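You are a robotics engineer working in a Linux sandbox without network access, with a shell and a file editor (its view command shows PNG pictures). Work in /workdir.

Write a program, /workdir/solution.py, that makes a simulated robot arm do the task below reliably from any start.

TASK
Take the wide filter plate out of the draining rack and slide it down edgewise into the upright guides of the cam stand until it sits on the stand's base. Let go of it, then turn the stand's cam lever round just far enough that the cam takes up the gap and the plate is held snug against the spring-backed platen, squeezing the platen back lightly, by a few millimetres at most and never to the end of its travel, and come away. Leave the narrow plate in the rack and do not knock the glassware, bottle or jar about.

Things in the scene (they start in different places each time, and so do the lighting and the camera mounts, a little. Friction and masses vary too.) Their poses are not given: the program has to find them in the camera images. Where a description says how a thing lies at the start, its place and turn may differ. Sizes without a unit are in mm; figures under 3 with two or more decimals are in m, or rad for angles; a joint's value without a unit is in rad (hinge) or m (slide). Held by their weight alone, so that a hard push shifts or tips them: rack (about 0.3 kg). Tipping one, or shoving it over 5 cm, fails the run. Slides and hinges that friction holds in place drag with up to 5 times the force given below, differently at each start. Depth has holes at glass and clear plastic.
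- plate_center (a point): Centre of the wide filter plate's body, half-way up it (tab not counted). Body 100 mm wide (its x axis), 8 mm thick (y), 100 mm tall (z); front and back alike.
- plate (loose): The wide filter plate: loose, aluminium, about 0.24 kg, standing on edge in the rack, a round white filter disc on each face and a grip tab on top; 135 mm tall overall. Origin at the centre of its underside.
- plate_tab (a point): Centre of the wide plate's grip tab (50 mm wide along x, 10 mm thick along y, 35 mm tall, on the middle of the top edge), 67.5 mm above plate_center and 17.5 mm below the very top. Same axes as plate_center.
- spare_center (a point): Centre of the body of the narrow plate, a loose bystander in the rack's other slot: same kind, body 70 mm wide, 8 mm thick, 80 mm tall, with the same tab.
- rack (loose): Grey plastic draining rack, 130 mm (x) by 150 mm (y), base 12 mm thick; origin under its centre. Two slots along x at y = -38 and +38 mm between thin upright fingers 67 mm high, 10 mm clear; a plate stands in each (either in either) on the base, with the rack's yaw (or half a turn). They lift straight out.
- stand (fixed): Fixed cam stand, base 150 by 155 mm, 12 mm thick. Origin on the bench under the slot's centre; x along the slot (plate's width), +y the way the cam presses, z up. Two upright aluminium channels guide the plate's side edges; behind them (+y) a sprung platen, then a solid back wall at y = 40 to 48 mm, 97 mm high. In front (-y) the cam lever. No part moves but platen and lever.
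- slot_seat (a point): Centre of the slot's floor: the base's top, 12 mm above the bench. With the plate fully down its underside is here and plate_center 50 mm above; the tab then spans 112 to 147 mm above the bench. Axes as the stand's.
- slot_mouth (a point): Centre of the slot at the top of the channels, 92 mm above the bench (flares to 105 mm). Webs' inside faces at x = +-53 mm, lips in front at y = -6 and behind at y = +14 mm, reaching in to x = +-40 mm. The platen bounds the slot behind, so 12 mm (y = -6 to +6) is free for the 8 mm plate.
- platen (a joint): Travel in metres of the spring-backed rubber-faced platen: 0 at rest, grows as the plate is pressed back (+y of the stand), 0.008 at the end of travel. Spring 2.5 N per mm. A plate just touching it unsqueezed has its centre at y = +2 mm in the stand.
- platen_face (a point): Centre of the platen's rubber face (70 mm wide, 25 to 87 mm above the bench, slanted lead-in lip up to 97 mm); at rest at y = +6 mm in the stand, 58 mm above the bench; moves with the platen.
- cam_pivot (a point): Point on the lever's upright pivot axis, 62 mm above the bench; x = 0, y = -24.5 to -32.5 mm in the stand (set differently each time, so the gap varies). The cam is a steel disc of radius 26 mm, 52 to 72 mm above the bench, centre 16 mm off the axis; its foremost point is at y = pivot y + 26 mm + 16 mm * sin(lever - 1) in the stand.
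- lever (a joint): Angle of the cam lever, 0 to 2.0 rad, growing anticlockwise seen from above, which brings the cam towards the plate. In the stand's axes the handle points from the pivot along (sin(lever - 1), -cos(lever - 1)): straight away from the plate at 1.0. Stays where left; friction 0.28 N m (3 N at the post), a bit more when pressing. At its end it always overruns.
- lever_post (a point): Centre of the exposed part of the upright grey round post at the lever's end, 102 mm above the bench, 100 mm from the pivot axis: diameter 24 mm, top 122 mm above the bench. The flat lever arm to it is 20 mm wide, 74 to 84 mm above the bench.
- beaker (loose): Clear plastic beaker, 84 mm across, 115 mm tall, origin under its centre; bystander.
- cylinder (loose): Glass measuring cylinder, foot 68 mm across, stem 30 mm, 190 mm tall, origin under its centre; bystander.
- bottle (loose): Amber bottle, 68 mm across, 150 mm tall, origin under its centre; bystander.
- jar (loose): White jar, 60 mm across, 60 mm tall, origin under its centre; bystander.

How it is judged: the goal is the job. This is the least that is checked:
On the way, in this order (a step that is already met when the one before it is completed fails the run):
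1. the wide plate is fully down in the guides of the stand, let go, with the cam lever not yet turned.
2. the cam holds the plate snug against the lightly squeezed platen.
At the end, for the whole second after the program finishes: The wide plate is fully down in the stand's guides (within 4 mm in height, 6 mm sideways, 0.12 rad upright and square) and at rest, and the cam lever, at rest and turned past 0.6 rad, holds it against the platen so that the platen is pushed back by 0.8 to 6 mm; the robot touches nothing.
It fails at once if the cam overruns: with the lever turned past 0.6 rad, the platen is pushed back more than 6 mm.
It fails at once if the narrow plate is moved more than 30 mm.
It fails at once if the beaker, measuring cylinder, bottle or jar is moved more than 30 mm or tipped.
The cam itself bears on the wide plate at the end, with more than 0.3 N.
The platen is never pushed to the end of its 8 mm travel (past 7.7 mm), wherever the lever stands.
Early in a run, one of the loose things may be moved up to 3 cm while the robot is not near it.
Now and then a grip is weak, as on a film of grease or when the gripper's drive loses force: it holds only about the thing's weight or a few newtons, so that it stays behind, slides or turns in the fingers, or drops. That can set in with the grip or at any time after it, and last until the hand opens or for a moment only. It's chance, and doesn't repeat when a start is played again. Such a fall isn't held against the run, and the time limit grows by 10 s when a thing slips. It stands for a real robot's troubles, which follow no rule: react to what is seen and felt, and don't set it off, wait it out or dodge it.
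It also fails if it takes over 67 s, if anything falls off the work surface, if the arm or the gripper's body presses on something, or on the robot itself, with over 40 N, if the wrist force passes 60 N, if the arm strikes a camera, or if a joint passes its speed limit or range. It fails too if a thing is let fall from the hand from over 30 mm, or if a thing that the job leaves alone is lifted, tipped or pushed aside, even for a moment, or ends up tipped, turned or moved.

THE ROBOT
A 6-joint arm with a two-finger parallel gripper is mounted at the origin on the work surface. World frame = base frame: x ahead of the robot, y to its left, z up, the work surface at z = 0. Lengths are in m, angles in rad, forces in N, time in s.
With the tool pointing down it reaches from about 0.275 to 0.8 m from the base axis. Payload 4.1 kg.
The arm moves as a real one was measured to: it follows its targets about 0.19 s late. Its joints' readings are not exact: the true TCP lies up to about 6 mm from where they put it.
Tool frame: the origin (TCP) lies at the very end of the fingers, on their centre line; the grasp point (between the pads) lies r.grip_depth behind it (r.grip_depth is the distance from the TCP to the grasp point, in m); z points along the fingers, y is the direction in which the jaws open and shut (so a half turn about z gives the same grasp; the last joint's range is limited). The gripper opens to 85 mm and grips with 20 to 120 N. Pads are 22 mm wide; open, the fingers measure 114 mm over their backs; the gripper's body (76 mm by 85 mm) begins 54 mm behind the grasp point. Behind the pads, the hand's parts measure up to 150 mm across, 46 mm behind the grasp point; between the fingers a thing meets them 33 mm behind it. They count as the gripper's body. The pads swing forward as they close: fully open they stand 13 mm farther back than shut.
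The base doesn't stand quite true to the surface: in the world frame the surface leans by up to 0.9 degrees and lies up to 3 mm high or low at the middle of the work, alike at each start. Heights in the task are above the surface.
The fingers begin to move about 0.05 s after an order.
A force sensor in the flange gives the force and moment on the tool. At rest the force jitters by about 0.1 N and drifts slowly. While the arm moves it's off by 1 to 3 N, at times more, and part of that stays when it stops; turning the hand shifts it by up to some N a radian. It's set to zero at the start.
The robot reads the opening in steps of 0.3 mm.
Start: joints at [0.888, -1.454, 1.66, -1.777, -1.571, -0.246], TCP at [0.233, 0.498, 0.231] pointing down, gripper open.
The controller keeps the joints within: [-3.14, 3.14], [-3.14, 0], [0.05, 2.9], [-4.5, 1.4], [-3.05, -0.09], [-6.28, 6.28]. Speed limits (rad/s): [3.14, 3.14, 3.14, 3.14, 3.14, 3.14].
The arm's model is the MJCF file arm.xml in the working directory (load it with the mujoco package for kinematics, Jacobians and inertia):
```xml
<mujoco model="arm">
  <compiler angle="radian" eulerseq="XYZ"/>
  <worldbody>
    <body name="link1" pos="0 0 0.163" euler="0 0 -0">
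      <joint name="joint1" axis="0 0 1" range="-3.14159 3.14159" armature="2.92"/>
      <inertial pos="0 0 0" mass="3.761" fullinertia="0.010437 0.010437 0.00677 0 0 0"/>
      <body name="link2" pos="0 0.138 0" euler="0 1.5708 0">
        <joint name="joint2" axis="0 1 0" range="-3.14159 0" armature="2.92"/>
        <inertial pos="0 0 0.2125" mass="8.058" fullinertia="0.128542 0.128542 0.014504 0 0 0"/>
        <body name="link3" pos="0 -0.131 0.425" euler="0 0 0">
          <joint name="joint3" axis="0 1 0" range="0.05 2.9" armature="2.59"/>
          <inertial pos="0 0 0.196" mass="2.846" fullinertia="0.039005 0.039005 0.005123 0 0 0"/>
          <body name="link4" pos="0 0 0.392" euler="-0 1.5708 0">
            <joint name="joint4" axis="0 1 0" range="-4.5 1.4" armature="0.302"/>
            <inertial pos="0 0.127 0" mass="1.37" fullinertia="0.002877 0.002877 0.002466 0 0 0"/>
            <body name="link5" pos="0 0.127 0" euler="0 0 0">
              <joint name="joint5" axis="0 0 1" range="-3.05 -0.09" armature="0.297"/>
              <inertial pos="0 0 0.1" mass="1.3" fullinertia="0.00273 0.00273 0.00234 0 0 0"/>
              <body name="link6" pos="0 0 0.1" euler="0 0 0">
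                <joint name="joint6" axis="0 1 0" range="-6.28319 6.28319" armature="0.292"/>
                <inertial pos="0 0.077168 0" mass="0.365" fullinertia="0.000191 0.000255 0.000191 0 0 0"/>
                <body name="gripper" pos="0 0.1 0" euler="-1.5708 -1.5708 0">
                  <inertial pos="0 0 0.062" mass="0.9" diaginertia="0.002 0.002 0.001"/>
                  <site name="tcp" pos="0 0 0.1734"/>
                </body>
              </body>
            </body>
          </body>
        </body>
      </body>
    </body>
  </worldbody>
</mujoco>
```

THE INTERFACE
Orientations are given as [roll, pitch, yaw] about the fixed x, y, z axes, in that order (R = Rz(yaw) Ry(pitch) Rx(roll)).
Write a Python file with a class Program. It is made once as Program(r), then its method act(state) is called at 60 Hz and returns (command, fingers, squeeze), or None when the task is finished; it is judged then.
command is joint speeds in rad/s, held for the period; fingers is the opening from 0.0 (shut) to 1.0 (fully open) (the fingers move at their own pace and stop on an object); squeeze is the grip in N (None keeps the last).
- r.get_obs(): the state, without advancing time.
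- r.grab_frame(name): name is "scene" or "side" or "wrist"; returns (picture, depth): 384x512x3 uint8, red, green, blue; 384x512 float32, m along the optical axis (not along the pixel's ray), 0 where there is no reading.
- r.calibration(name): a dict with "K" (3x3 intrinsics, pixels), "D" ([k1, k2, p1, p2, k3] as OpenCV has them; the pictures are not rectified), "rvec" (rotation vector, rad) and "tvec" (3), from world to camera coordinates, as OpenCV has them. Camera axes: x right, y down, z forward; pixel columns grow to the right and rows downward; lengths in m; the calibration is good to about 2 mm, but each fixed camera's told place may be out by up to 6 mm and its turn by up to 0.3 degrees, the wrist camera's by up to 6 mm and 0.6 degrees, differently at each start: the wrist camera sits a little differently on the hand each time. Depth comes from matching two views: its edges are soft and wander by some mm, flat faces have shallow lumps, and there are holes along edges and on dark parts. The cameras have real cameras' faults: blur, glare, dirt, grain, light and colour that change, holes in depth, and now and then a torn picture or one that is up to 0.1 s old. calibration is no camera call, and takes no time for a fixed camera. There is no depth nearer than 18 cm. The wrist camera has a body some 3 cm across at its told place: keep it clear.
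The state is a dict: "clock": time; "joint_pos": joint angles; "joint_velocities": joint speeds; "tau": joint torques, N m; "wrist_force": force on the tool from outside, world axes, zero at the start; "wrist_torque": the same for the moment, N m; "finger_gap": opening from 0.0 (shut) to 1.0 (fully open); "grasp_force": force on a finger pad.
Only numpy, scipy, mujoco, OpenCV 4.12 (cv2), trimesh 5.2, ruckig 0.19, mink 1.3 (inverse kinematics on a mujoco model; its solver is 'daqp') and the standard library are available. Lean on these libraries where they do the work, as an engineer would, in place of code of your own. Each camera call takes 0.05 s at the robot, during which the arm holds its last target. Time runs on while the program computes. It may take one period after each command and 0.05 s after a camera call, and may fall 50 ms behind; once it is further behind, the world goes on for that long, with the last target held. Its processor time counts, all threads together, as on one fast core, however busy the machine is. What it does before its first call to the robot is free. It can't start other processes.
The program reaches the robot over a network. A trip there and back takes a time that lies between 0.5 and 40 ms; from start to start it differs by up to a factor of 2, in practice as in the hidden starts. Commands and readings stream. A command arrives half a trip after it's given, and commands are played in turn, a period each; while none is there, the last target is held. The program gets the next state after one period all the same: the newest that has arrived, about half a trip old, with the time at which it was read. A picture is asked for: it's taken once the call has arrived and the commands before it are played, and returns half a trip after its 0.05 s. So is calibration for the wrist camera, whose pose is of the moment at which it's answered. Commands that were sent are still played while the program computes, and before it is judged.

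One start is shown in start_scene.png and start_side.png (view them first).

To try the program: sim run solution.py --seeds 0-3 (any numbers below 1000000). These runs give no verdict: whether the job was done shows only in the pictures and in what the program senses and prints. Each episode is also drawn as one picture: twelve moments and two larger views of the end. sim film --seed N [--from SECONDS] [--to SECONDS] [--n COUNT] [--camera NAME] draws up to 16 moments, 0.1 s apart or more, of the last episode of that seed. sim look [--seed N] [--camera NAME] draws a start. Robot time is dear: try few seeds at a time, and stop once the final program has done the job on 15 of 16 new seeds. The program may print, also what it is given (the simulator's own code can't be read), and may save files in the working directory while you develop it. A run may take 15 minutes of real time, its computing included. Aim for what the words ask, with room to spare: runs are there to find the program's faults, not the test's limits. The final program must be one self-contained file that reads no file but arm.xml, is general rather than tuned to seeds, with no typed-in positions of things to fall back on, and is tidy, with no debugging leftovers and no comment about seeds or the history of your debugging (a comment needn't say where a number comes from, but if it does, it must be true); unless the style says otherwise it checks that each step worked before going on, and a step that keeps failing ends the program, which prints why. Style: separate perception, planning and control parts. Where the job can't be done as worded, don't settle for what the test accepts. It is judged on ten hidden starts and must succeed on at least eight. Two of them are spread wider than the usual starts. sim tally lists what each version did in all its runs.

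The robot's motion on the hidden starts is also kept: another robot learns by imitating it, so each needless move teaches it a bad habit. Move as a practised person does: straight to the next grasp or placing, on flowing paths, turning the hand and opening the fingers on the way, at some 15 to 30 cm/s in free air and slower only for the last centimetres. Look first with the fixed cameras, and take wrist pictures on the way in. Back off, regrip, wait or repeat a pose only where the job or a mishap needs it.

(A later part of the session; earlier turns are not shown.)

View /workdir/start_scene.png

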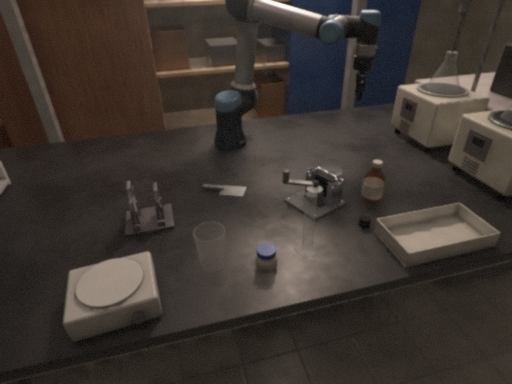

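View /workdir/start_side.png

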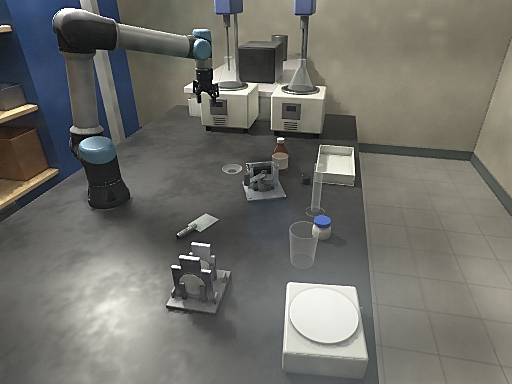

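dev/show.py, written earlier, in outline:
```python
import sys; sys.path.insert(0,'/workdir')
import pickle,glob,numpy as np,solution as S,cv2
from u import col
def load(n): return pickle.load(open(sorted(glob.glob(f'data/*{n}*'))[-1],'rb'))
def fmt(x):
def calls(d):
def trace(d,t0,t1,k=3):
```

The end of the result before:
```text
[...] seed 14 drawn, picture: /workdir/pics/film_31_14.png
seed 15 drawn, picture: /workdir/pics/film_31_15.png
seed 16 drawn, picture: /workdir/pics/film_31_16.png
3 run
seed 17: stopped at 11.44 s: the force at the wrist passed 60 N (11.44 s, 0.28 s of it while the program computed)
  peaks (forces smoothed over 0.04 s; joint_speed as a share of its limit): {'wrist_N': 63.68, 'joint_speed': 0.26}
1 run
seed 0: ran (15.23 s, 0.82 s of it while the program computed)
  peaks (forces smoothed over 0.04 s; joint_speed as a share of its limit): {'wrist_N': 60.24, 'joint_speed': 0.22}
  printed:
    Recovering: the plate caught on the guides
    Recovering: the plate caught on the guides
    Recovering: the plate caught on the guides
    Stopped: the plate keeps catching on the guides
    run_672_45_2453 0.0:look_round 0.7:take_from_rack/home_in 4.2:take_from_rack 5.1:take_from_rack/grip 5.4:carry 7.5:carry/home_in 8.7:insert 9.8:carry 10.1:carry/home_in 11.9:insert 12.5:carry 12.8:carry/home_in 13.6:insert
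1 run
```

```bash
cd /workdir; cat > dev/t5.py <<'E'
from show import *
row=[]
for nm in sys.argv[1:]:
    d=load(nm);L=S.Lens(d['cal']['wrist']);E=S.Perception.__new__(S.Perception);E.mount=d['mount']
    for t,n,a,k,o,c in [c for c in d['calls'] if c[1]=='find_slip'][:2]:
        im,dep=d['frames'][a[0][1]][1];v=S.View(L,im,dep,a[0][2]).level();o=E.find_slip(v,S.TAB_GRASP.hand);print(nm,fmt(o))
        v=S.View(L,im,dep,[(S.TAB_GRASP.hand if o is None else o)@d['mount']])
        O=np.vstack([S.WIDE_OUTLINE,S.rectangle(-50,50,-4,4,0)]);p=v.project(O[:,0])
        for base in(im[...,::-1],col(dep,.17,.33,dep>0)):
            b=cv2.resize(base[100:360,190:280],None,fx=4,fy=4,interpolation=cv2.INTER_CUBIC)
            for x in p[::2]: cv2.circle(b,(int((x[0]-190)*4+2),int((x[1]-100)*4+2)),1,(255,0,255),-1)
            row.append(b)
cv2.imwrite('pics/b.png',np.hstack(row))
E
python dev/show.py _2453 8.6 10.1 3;python dev/t5.py _2453; for n in 29809 29808 29811; do python dev/show.py $n | grep -v slip; done
python - <<'E'
import sys;sys.path.insert(0,'dev')
from show import *
ims=[]
for n in('29809','29808','29811'):
    d=load(n)
    for c in d['calls']:
        if c[1]=='find_loose_plate':
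            im,dep=d['frames'][c[2][0][1]][1];im=im[...,::-1].copy()
            if c[4] is not None:
                v=S.View(S.Lens(d['cal']['wrist']),im,dep,c[2][0][2])
                for p in v.project(S.placed(c[4]@np.linalg.inv(S.PLATE_IN_FACE),S.FACE_OUTLINE)[::3,0]): cv2.circle(im,tuple(p.round().astype(int).tolist()),1,(0,0,255),-1)
            ims.append(im)
ims+=[ims[0]*0]*(-len(ims)%3);cv2.imwrite('pics/a.png',np.vstack([np.hstack(ims[i:i+3]) for i in range(0,len(ims),3)]))
E
```

View /workdir/pics/a.png

View /workdir/pics/b.png

View /workdir/pics/film_31_15.png

```text
0.00 calibrate_wrist  True cpu 0.068
0.00 survey  ([ 495.  -160.     0.  -523.6    0.     0. ], [ 670.    45.     0.  -130.9    0.     0. ]) cpu 0.581
3.55 find_rack drift 25.4 0.1 ([ 500.7 -156.7   -3.9 -467.1  -14.7    4.4], [ 515.1 -123.2    8.2 -468.   -14.7    4.4]) cpu 0.028
4.08 find_rack drift 3.8 8.4 ([ 502.3 -163.1   -4.2 -464.   -14.5    4.6], [ 519.3 -130.8    8.  -468.1  -14.5    4.7]) cpu 0.048
7.79 find_slip drift 28.0 0.9 [  -4.4    0.    96.3    0.   108.  3141.6] cpu 0.028
7.79 find_stand drift 28.0 0.9 (([ 673.8   47.3   -2.5 -110.6  -15.3    1.4], -25.2, 20.0), None) cpu 0.044
8.37 find_slip drift 4.3 7.5 None cpu 0.020
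8.37 find_stand drift 4.3 7.5 (([ 672.8   45.    -2.3 -123.3  -17.     2.9], -24.8, 36.2), None) cpu 0.036
10.61 find_slip drift 0.1 8.9 [  -4.6    0.    95.4    0.   116.  3141.6] cpu 0.020
10.61 find_stand drift 0.1 8.9 (([ 671.9   44.9   -3.  -123.   -14.1    2.1], -24.7, 37.7), None) cpu 0.032
11.03 find_slip drift 0.6 5.1 [  -4.7    0.    96.4    0.   124.  3141.6] cpu 0.016
11.03 find_stand drift 0.6 5.1 (([ 671.9   44.9   -2.9 -123.8  -13.5    2.1], -24.6, 38.8), None) cpu 0.028
11.19 find_slip drift 2.4 6.3 None cpu 0.028
11.19 find_stand drift 2.4 6.3 (([ 671.9   44.9   -2.9 -123.4  -13.9    2.7], -24.7, 37.3), None) cpu 0.040
11.67 find_slip drift 0.9 5.5 None cpu 0.028
11.67 find_stand drift 0.9 5.5 (([ 671.9   44.7   -3.  -119.2  -15.2    3.5], -24.5, 30.7), None) cpu 0.060
11.95 find_slip drift 1.8 0.9 None cpu 0.028
11.95 find_stand drift 1.8 0.9 (([ 671.9   44.5   -2.9 -119.8  -14.4    2.8], -24.7, 28.1), None) cpu 0.048
13.32 find_slip drift 0.1 7.9 None cpu 0.024
13.32 find_stand drift 0.1 7.9 (([ 671.9   44.9   -2.6 -122.6  -14.1    1.8], -24.7, 36.7), None) cpu 0.044
13.62 find_slip drift 0.1 0.2 None cpu 0.020
13.62 find_stand drift 0.1 0.2 (([ 671.9   44.9   -2.7 -122.   -14.1    1.9], -24.7, 36.7), None) cpu 0.048
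8.63 carry/home_in [ 668.7   47.   264.  -112.7] [  2.2  -2.1 -13.2] F [ 4.7 -5.8 -3.9] M [-1.9 -4.  -0.5] gap 9.4 g 31
8.68 carry/home_in [ 669.4   46.5  261.1 -113. ] [  1.5  -1.6 -13.5] F [ 4.7 -5.3 -3.8] M [-2.2 -4.  -0.3] gap 9.4 g 31
8.73 insert [ 670.    45.9  258.  -113.8] [  0.9  -1.  -13.6] F [ 5.8 -4.6 -2.5] M [-2.1 -4.  -0.5] gap 9.4 g 31
8.78 insert [ 670.4   45.5  254.8 -114.9] [  0.5  -0.6 -13. ] F [ 6.1 -4.7 -3. ] M [-2.2 -3.5 -0.4] gap 9.4 g 31
8.83 insert [ 670.7   45.3  251.7 -116. ] [  0.2  -0.4 -11.7] F [ 4.3 -4.6 -3.7] M [-2.1 -2.9 -0.4] gap 9.4 g 31
8.88 insert [ 670.8   45.1  248.6 -117.3] [  0.1  -0.2 -10.5] F [ 4.2 -4.7 -3.6] M [-1.9 -2.5 -0.5] gap 9.4 g 31
8.93 insert [ 670.8   45.1  245.8 -118.6] [ 0.1 -0.2 -9.9] F [ 2.9 -4.9 -2.7] M [-2.  -1.9 -0.5] gap 9.4 g 31
8.98 insert [ 670.8   45.   243.4 -120. ] [  0.1  -0.1 -10. ] F [ 4.  -5.3 -2.1] M [-1.9 -1.7 -0.6] gap 9.4 g 31
9.03 insert [ 670.8   45.   241.1 -121. ] [  0.1  -0.1 -10.2] F [ 4.3 -5.7 -1.5] M [-2.  -1.6 -0.6] gap 9.4 g 31
9.08 insert [ 670.8   45.   238.8 -121.9] [  0.1  -0.1 -10.4] F [ 3.5 -5.5 -2.2] M [-1.8 -1.5 -0.5] gap 9.4 g 31
9.13 insert [ 670.8   45.   236.5 -122.4] [  0.1  -0.  -10.6] F [ 4.7 -5.  -2.2] M [-1.8 -1.5 -0.5] gap 9.4 g 31
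9.18 insert [ 670.8   44.9  234.1 -122.7] [  0.1  -0.  -10.7] F [ 4.5 -5.1 -2.3] M [-1.8 -1.6 -0.6] gap 9.4 g 31
9.23 insert [ 670.8   44.9  231.6 -123. ] [  0.1  -0.  -10.7] F [ 4.2 -4.7 -2.9] M [-1.8 -1.4 -0.6] gap 9.4 g 31
9.28 insert [ 670.8   44.9  229.1 -123.1] [  0.1  -0.  -10.7] F [ 4.7 -5.  -2.4] M [-1.9 -1.5 -0.6] gap 9.4 g 31
9.33 insert [ 670.8   44.9  226.6 -123.2] [  0.1  -0.  -10.7] F [ 5.1 -4.8 -3. ] M [-1.8 -1.5 -0.5] gap 9.4 g 31
9.38 insert [ 670.8   44.9  224.1 -123.2] [  0.1  -0.  -10.7] F [ 4.6 -4.9 -2.6] M [-1.9 -1.5 -0.6] gap 9.4 g 31
9.43 insert [ 670.8   44.9  221.6 -123.2] [  0.1  -0.  -10.7] F [ 4.3 -4.6 -2.2] M [-1.9 -1.3 -0.6] gap 9.4 g 31
9.48 insert [ 670.8   44.9  219.1 -123.2] [  0.1  -0.  -10.7] F [ 4.6 -5.1 -2.4] M [-1.9 -1.6 -0.6] gap 9.4 g 31
9.53 insert [ 670.8   44.9  216.6 -123.3] [  0.1  -0.  -10.7] F [ 5. -5. -3.] M [-1.8 -1.5 -0.6] gap 9.4 g 31
9.58 insert [ 670.8   44.9  214.1 -123.3] [  0.1  -0.  -10.7] F [ 4.6 -4.9 -2.5] M [-1.8 -1.4 -0.6] gap 9.4 g 31
9.63 insert [ 670.8   44.9  211.6 -123.3] [  0.1  -0.  -10.7] F [ 5.3 -5.2 -2.4] M [-1.8 -1.4 -0.6] gap 9.4 g 31
9.68 insert [ 670.8   44.9  209.1 -123.3] [  0.1  -0.  -10.7] F [ 5.  -5.3 -2.4] M [-2.  -1.5 -0.6] gap 9.4 g 31
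9.73 insert [ 670.8   44.9  206.6 -123.3] [  0.1  -0.  -10.7] F [ 4.7 -5.  -2.8] M [-1.9 -1.5 -0.6] gap 9.4 g 31
9.78 insert [ 670.8   44.9  204.1 -123.3] [  0.1  -0.  -10.7] F [ 4.4 -5.  -2.7] M [-1.9 -1.5 -0.6] gap 9.4 g 31
9.83 carry [ 671.1   44.9  202.5 -123.2] [-0.2 -0.   0.3] F [-4.1 -3.8 24.6] M [ 0.3 17.2 -0.7] gap 9.4 g 35
9.88 carry [ 671.5   44.9  201.7 -123.1] [-0.6 -0.   1.6] F [-5.6 -4.1 29.9] M [ 0.4 19.1 -0.6] gap 9.4 g 36
9.93 carry [ 671.4   44.9  201.2 -123.1] [-0.5 -0.   3.5] F [-0.4 -4.  16.3] M [-0.4  4.6 -0.5] gap 9.4 g 34
9.98 carry [ 671.3   45.   201.4 -123.1] [-0.4 -0.1  6.4] F [ 4.8 -4.6  6.3] M [-1.4 -8.1 -0.5] gap 9.4 g 32
10.03 carry [ 671.2   44.9  202.  -123.2] [-0.3 -0.  10.7] F [ 4.7 -4.3  0.1] M [-2.  -3.7 -0.5] gap 9.4 g 32
10.08 carry/home_in [ 670.8   44.9  202.9 -123.3] [ 0.1 -0.  16.1] F [ 4.5 -4.2 -3.8] M [-1.7 -0.9 -0.5] gap 9.4 g 31
_2453 [  -4.4    0.    96.3    0.   108.  3141.6]
_2453 None
0.00 calibrate_wrist  True cpu 0.089
0.00 survey  ([ 465.  -255.     0.  3010.7    0.     0. ], [655.  235.    0.  392.7   0.    0. ]) cpu 0.348
3.72 find_rack drift 24.8 0.1 ([ 469.  -254.3    2.9 2957.4    8.5    5.9], [ 461.  -291.1   15.1 2958.9    8.5    5.9]) cpu 0.038
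4.20 find_rack drift 2.2 5.3 ([ 468.4 -254.6    2.9 2958.6    8.2    6.3], [ 460.2 -291.8   15.1 2960.2    8.2    6.3]) cpu 0.020
8.83 find_loose_plate drift 1.2 0.0 None cpu 0.060
10.22 find_loose_plate drift 1.1 0.0 None cpu 0.052
12.05 find_rack drift 1.1 0.0 None cpu 0.033
12.05 find_loose_plate drift 1.1 0.0 None cpu 0.051
13.55 find_loose_plate drift 0.9 0.1 None cpu 0.048
15.35 find_loose_plate drift 1.1 0.0 [  820.6  -108.5     9.3  1966.6    10.4 -1565.1] cpu 0.048
17.18 find_stand drift 1.1 0.0 (([660.3 234.5   2.8 378.6 -11.   -2.9], -28.0, 279.9), None) cpu 0.024
0.00 calibrate_wrist  True cpu 0.072
0.00 survey  ([  480.   -365.      0.  -3010.7     0.      0. ], [580. 280.   0.   0.   0.   0.]) cpu 0.395
4.17 find_rack drift 23.7 0.1 ([  479.   -364.5     6.3 -2922.7    -6.7     7.8], [  487.7  -401.1    18.5 -2925.5    -6.7     7.9]) cpu 0.020
4.65 find_rack drift 2.2 5.8 ([  479.7  -368.9     6.3 -2918.5    -7.1     8.3], [  488.2  -405.9    18.6 -2919.2    -7.1     8.3]) cpu 0.024
9.31 find_loose_plate drift 1.1 0.0 [  563.7  -234.2    10.3  -405.5    -2.2 -1564.6] cpu 0.056
11.67 find_stand drift 1.3 0.0 (([ 585.7  275.8    5.1 -108.4   -1.7    1. ], -31.3, 282.0), None) cpu 0.028
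20.72 find_loose_plate drift 5.2 3.6 [  565.   -231.1     9.6  -407.2    -9.2 -1546.7] cpu 0.024
38.12 find_stand drift 3.0 1.2 (([ 585.5  275.6    5.1 -109.4   -1.     0.9], -31.2, 283.5), 0.0) cpu 0.036
43.89 find_stand drift 0.1 4.3 (([ 584.2  272.8    3.3 -114.6  -11.1  -12.2], -31.0, 1411.9), 4.8) cpu 0.028
0.00 calibrate_wrist  True cpu 0.094
0.00 survey  ([ 490.  -210.     0.   523.6    0.     0. ], [635.  80.   0.   0.   0.   0.]) cpu 0.437
3.38 find_rack drift 24.5 0.0 ([ 492.6 -209.     5.7  440.9    1.1  -14.2], [ 476.  -173.8   17.2  432.     1.   -14.2]) cpu 0.026
3.93 find_rack drift 2.3 6.5 ([ 491.6 -208.3    6.   452.5    2.1  -13.6], [ 475.2 -174.1   17.5  452.2    2.1  -13.6]) cpu 0.024
8.35 find_stand drift 1.1 0.1 (([637.3  83.4   5.   69.   -5.4  -9.1], -31.5, 106.0), None) cpu 0.032
9.24 find_loose_plate drift 1.1 0.1 None cpu 0.040
10.61 find_loose_plate drift 1.1 0.0 None cpu 0.012
12.42 find_rack drift 1.3 0.0 None cpu 0.024
12.42 find_loose_plate drift 1.3 0.0 None cpu 0.076
13.96 find_loose_plate drift 1.1 0.1 [  514.3   -84.8    11.6   600.1    31.2 -1576. ] cpu 0.048
```

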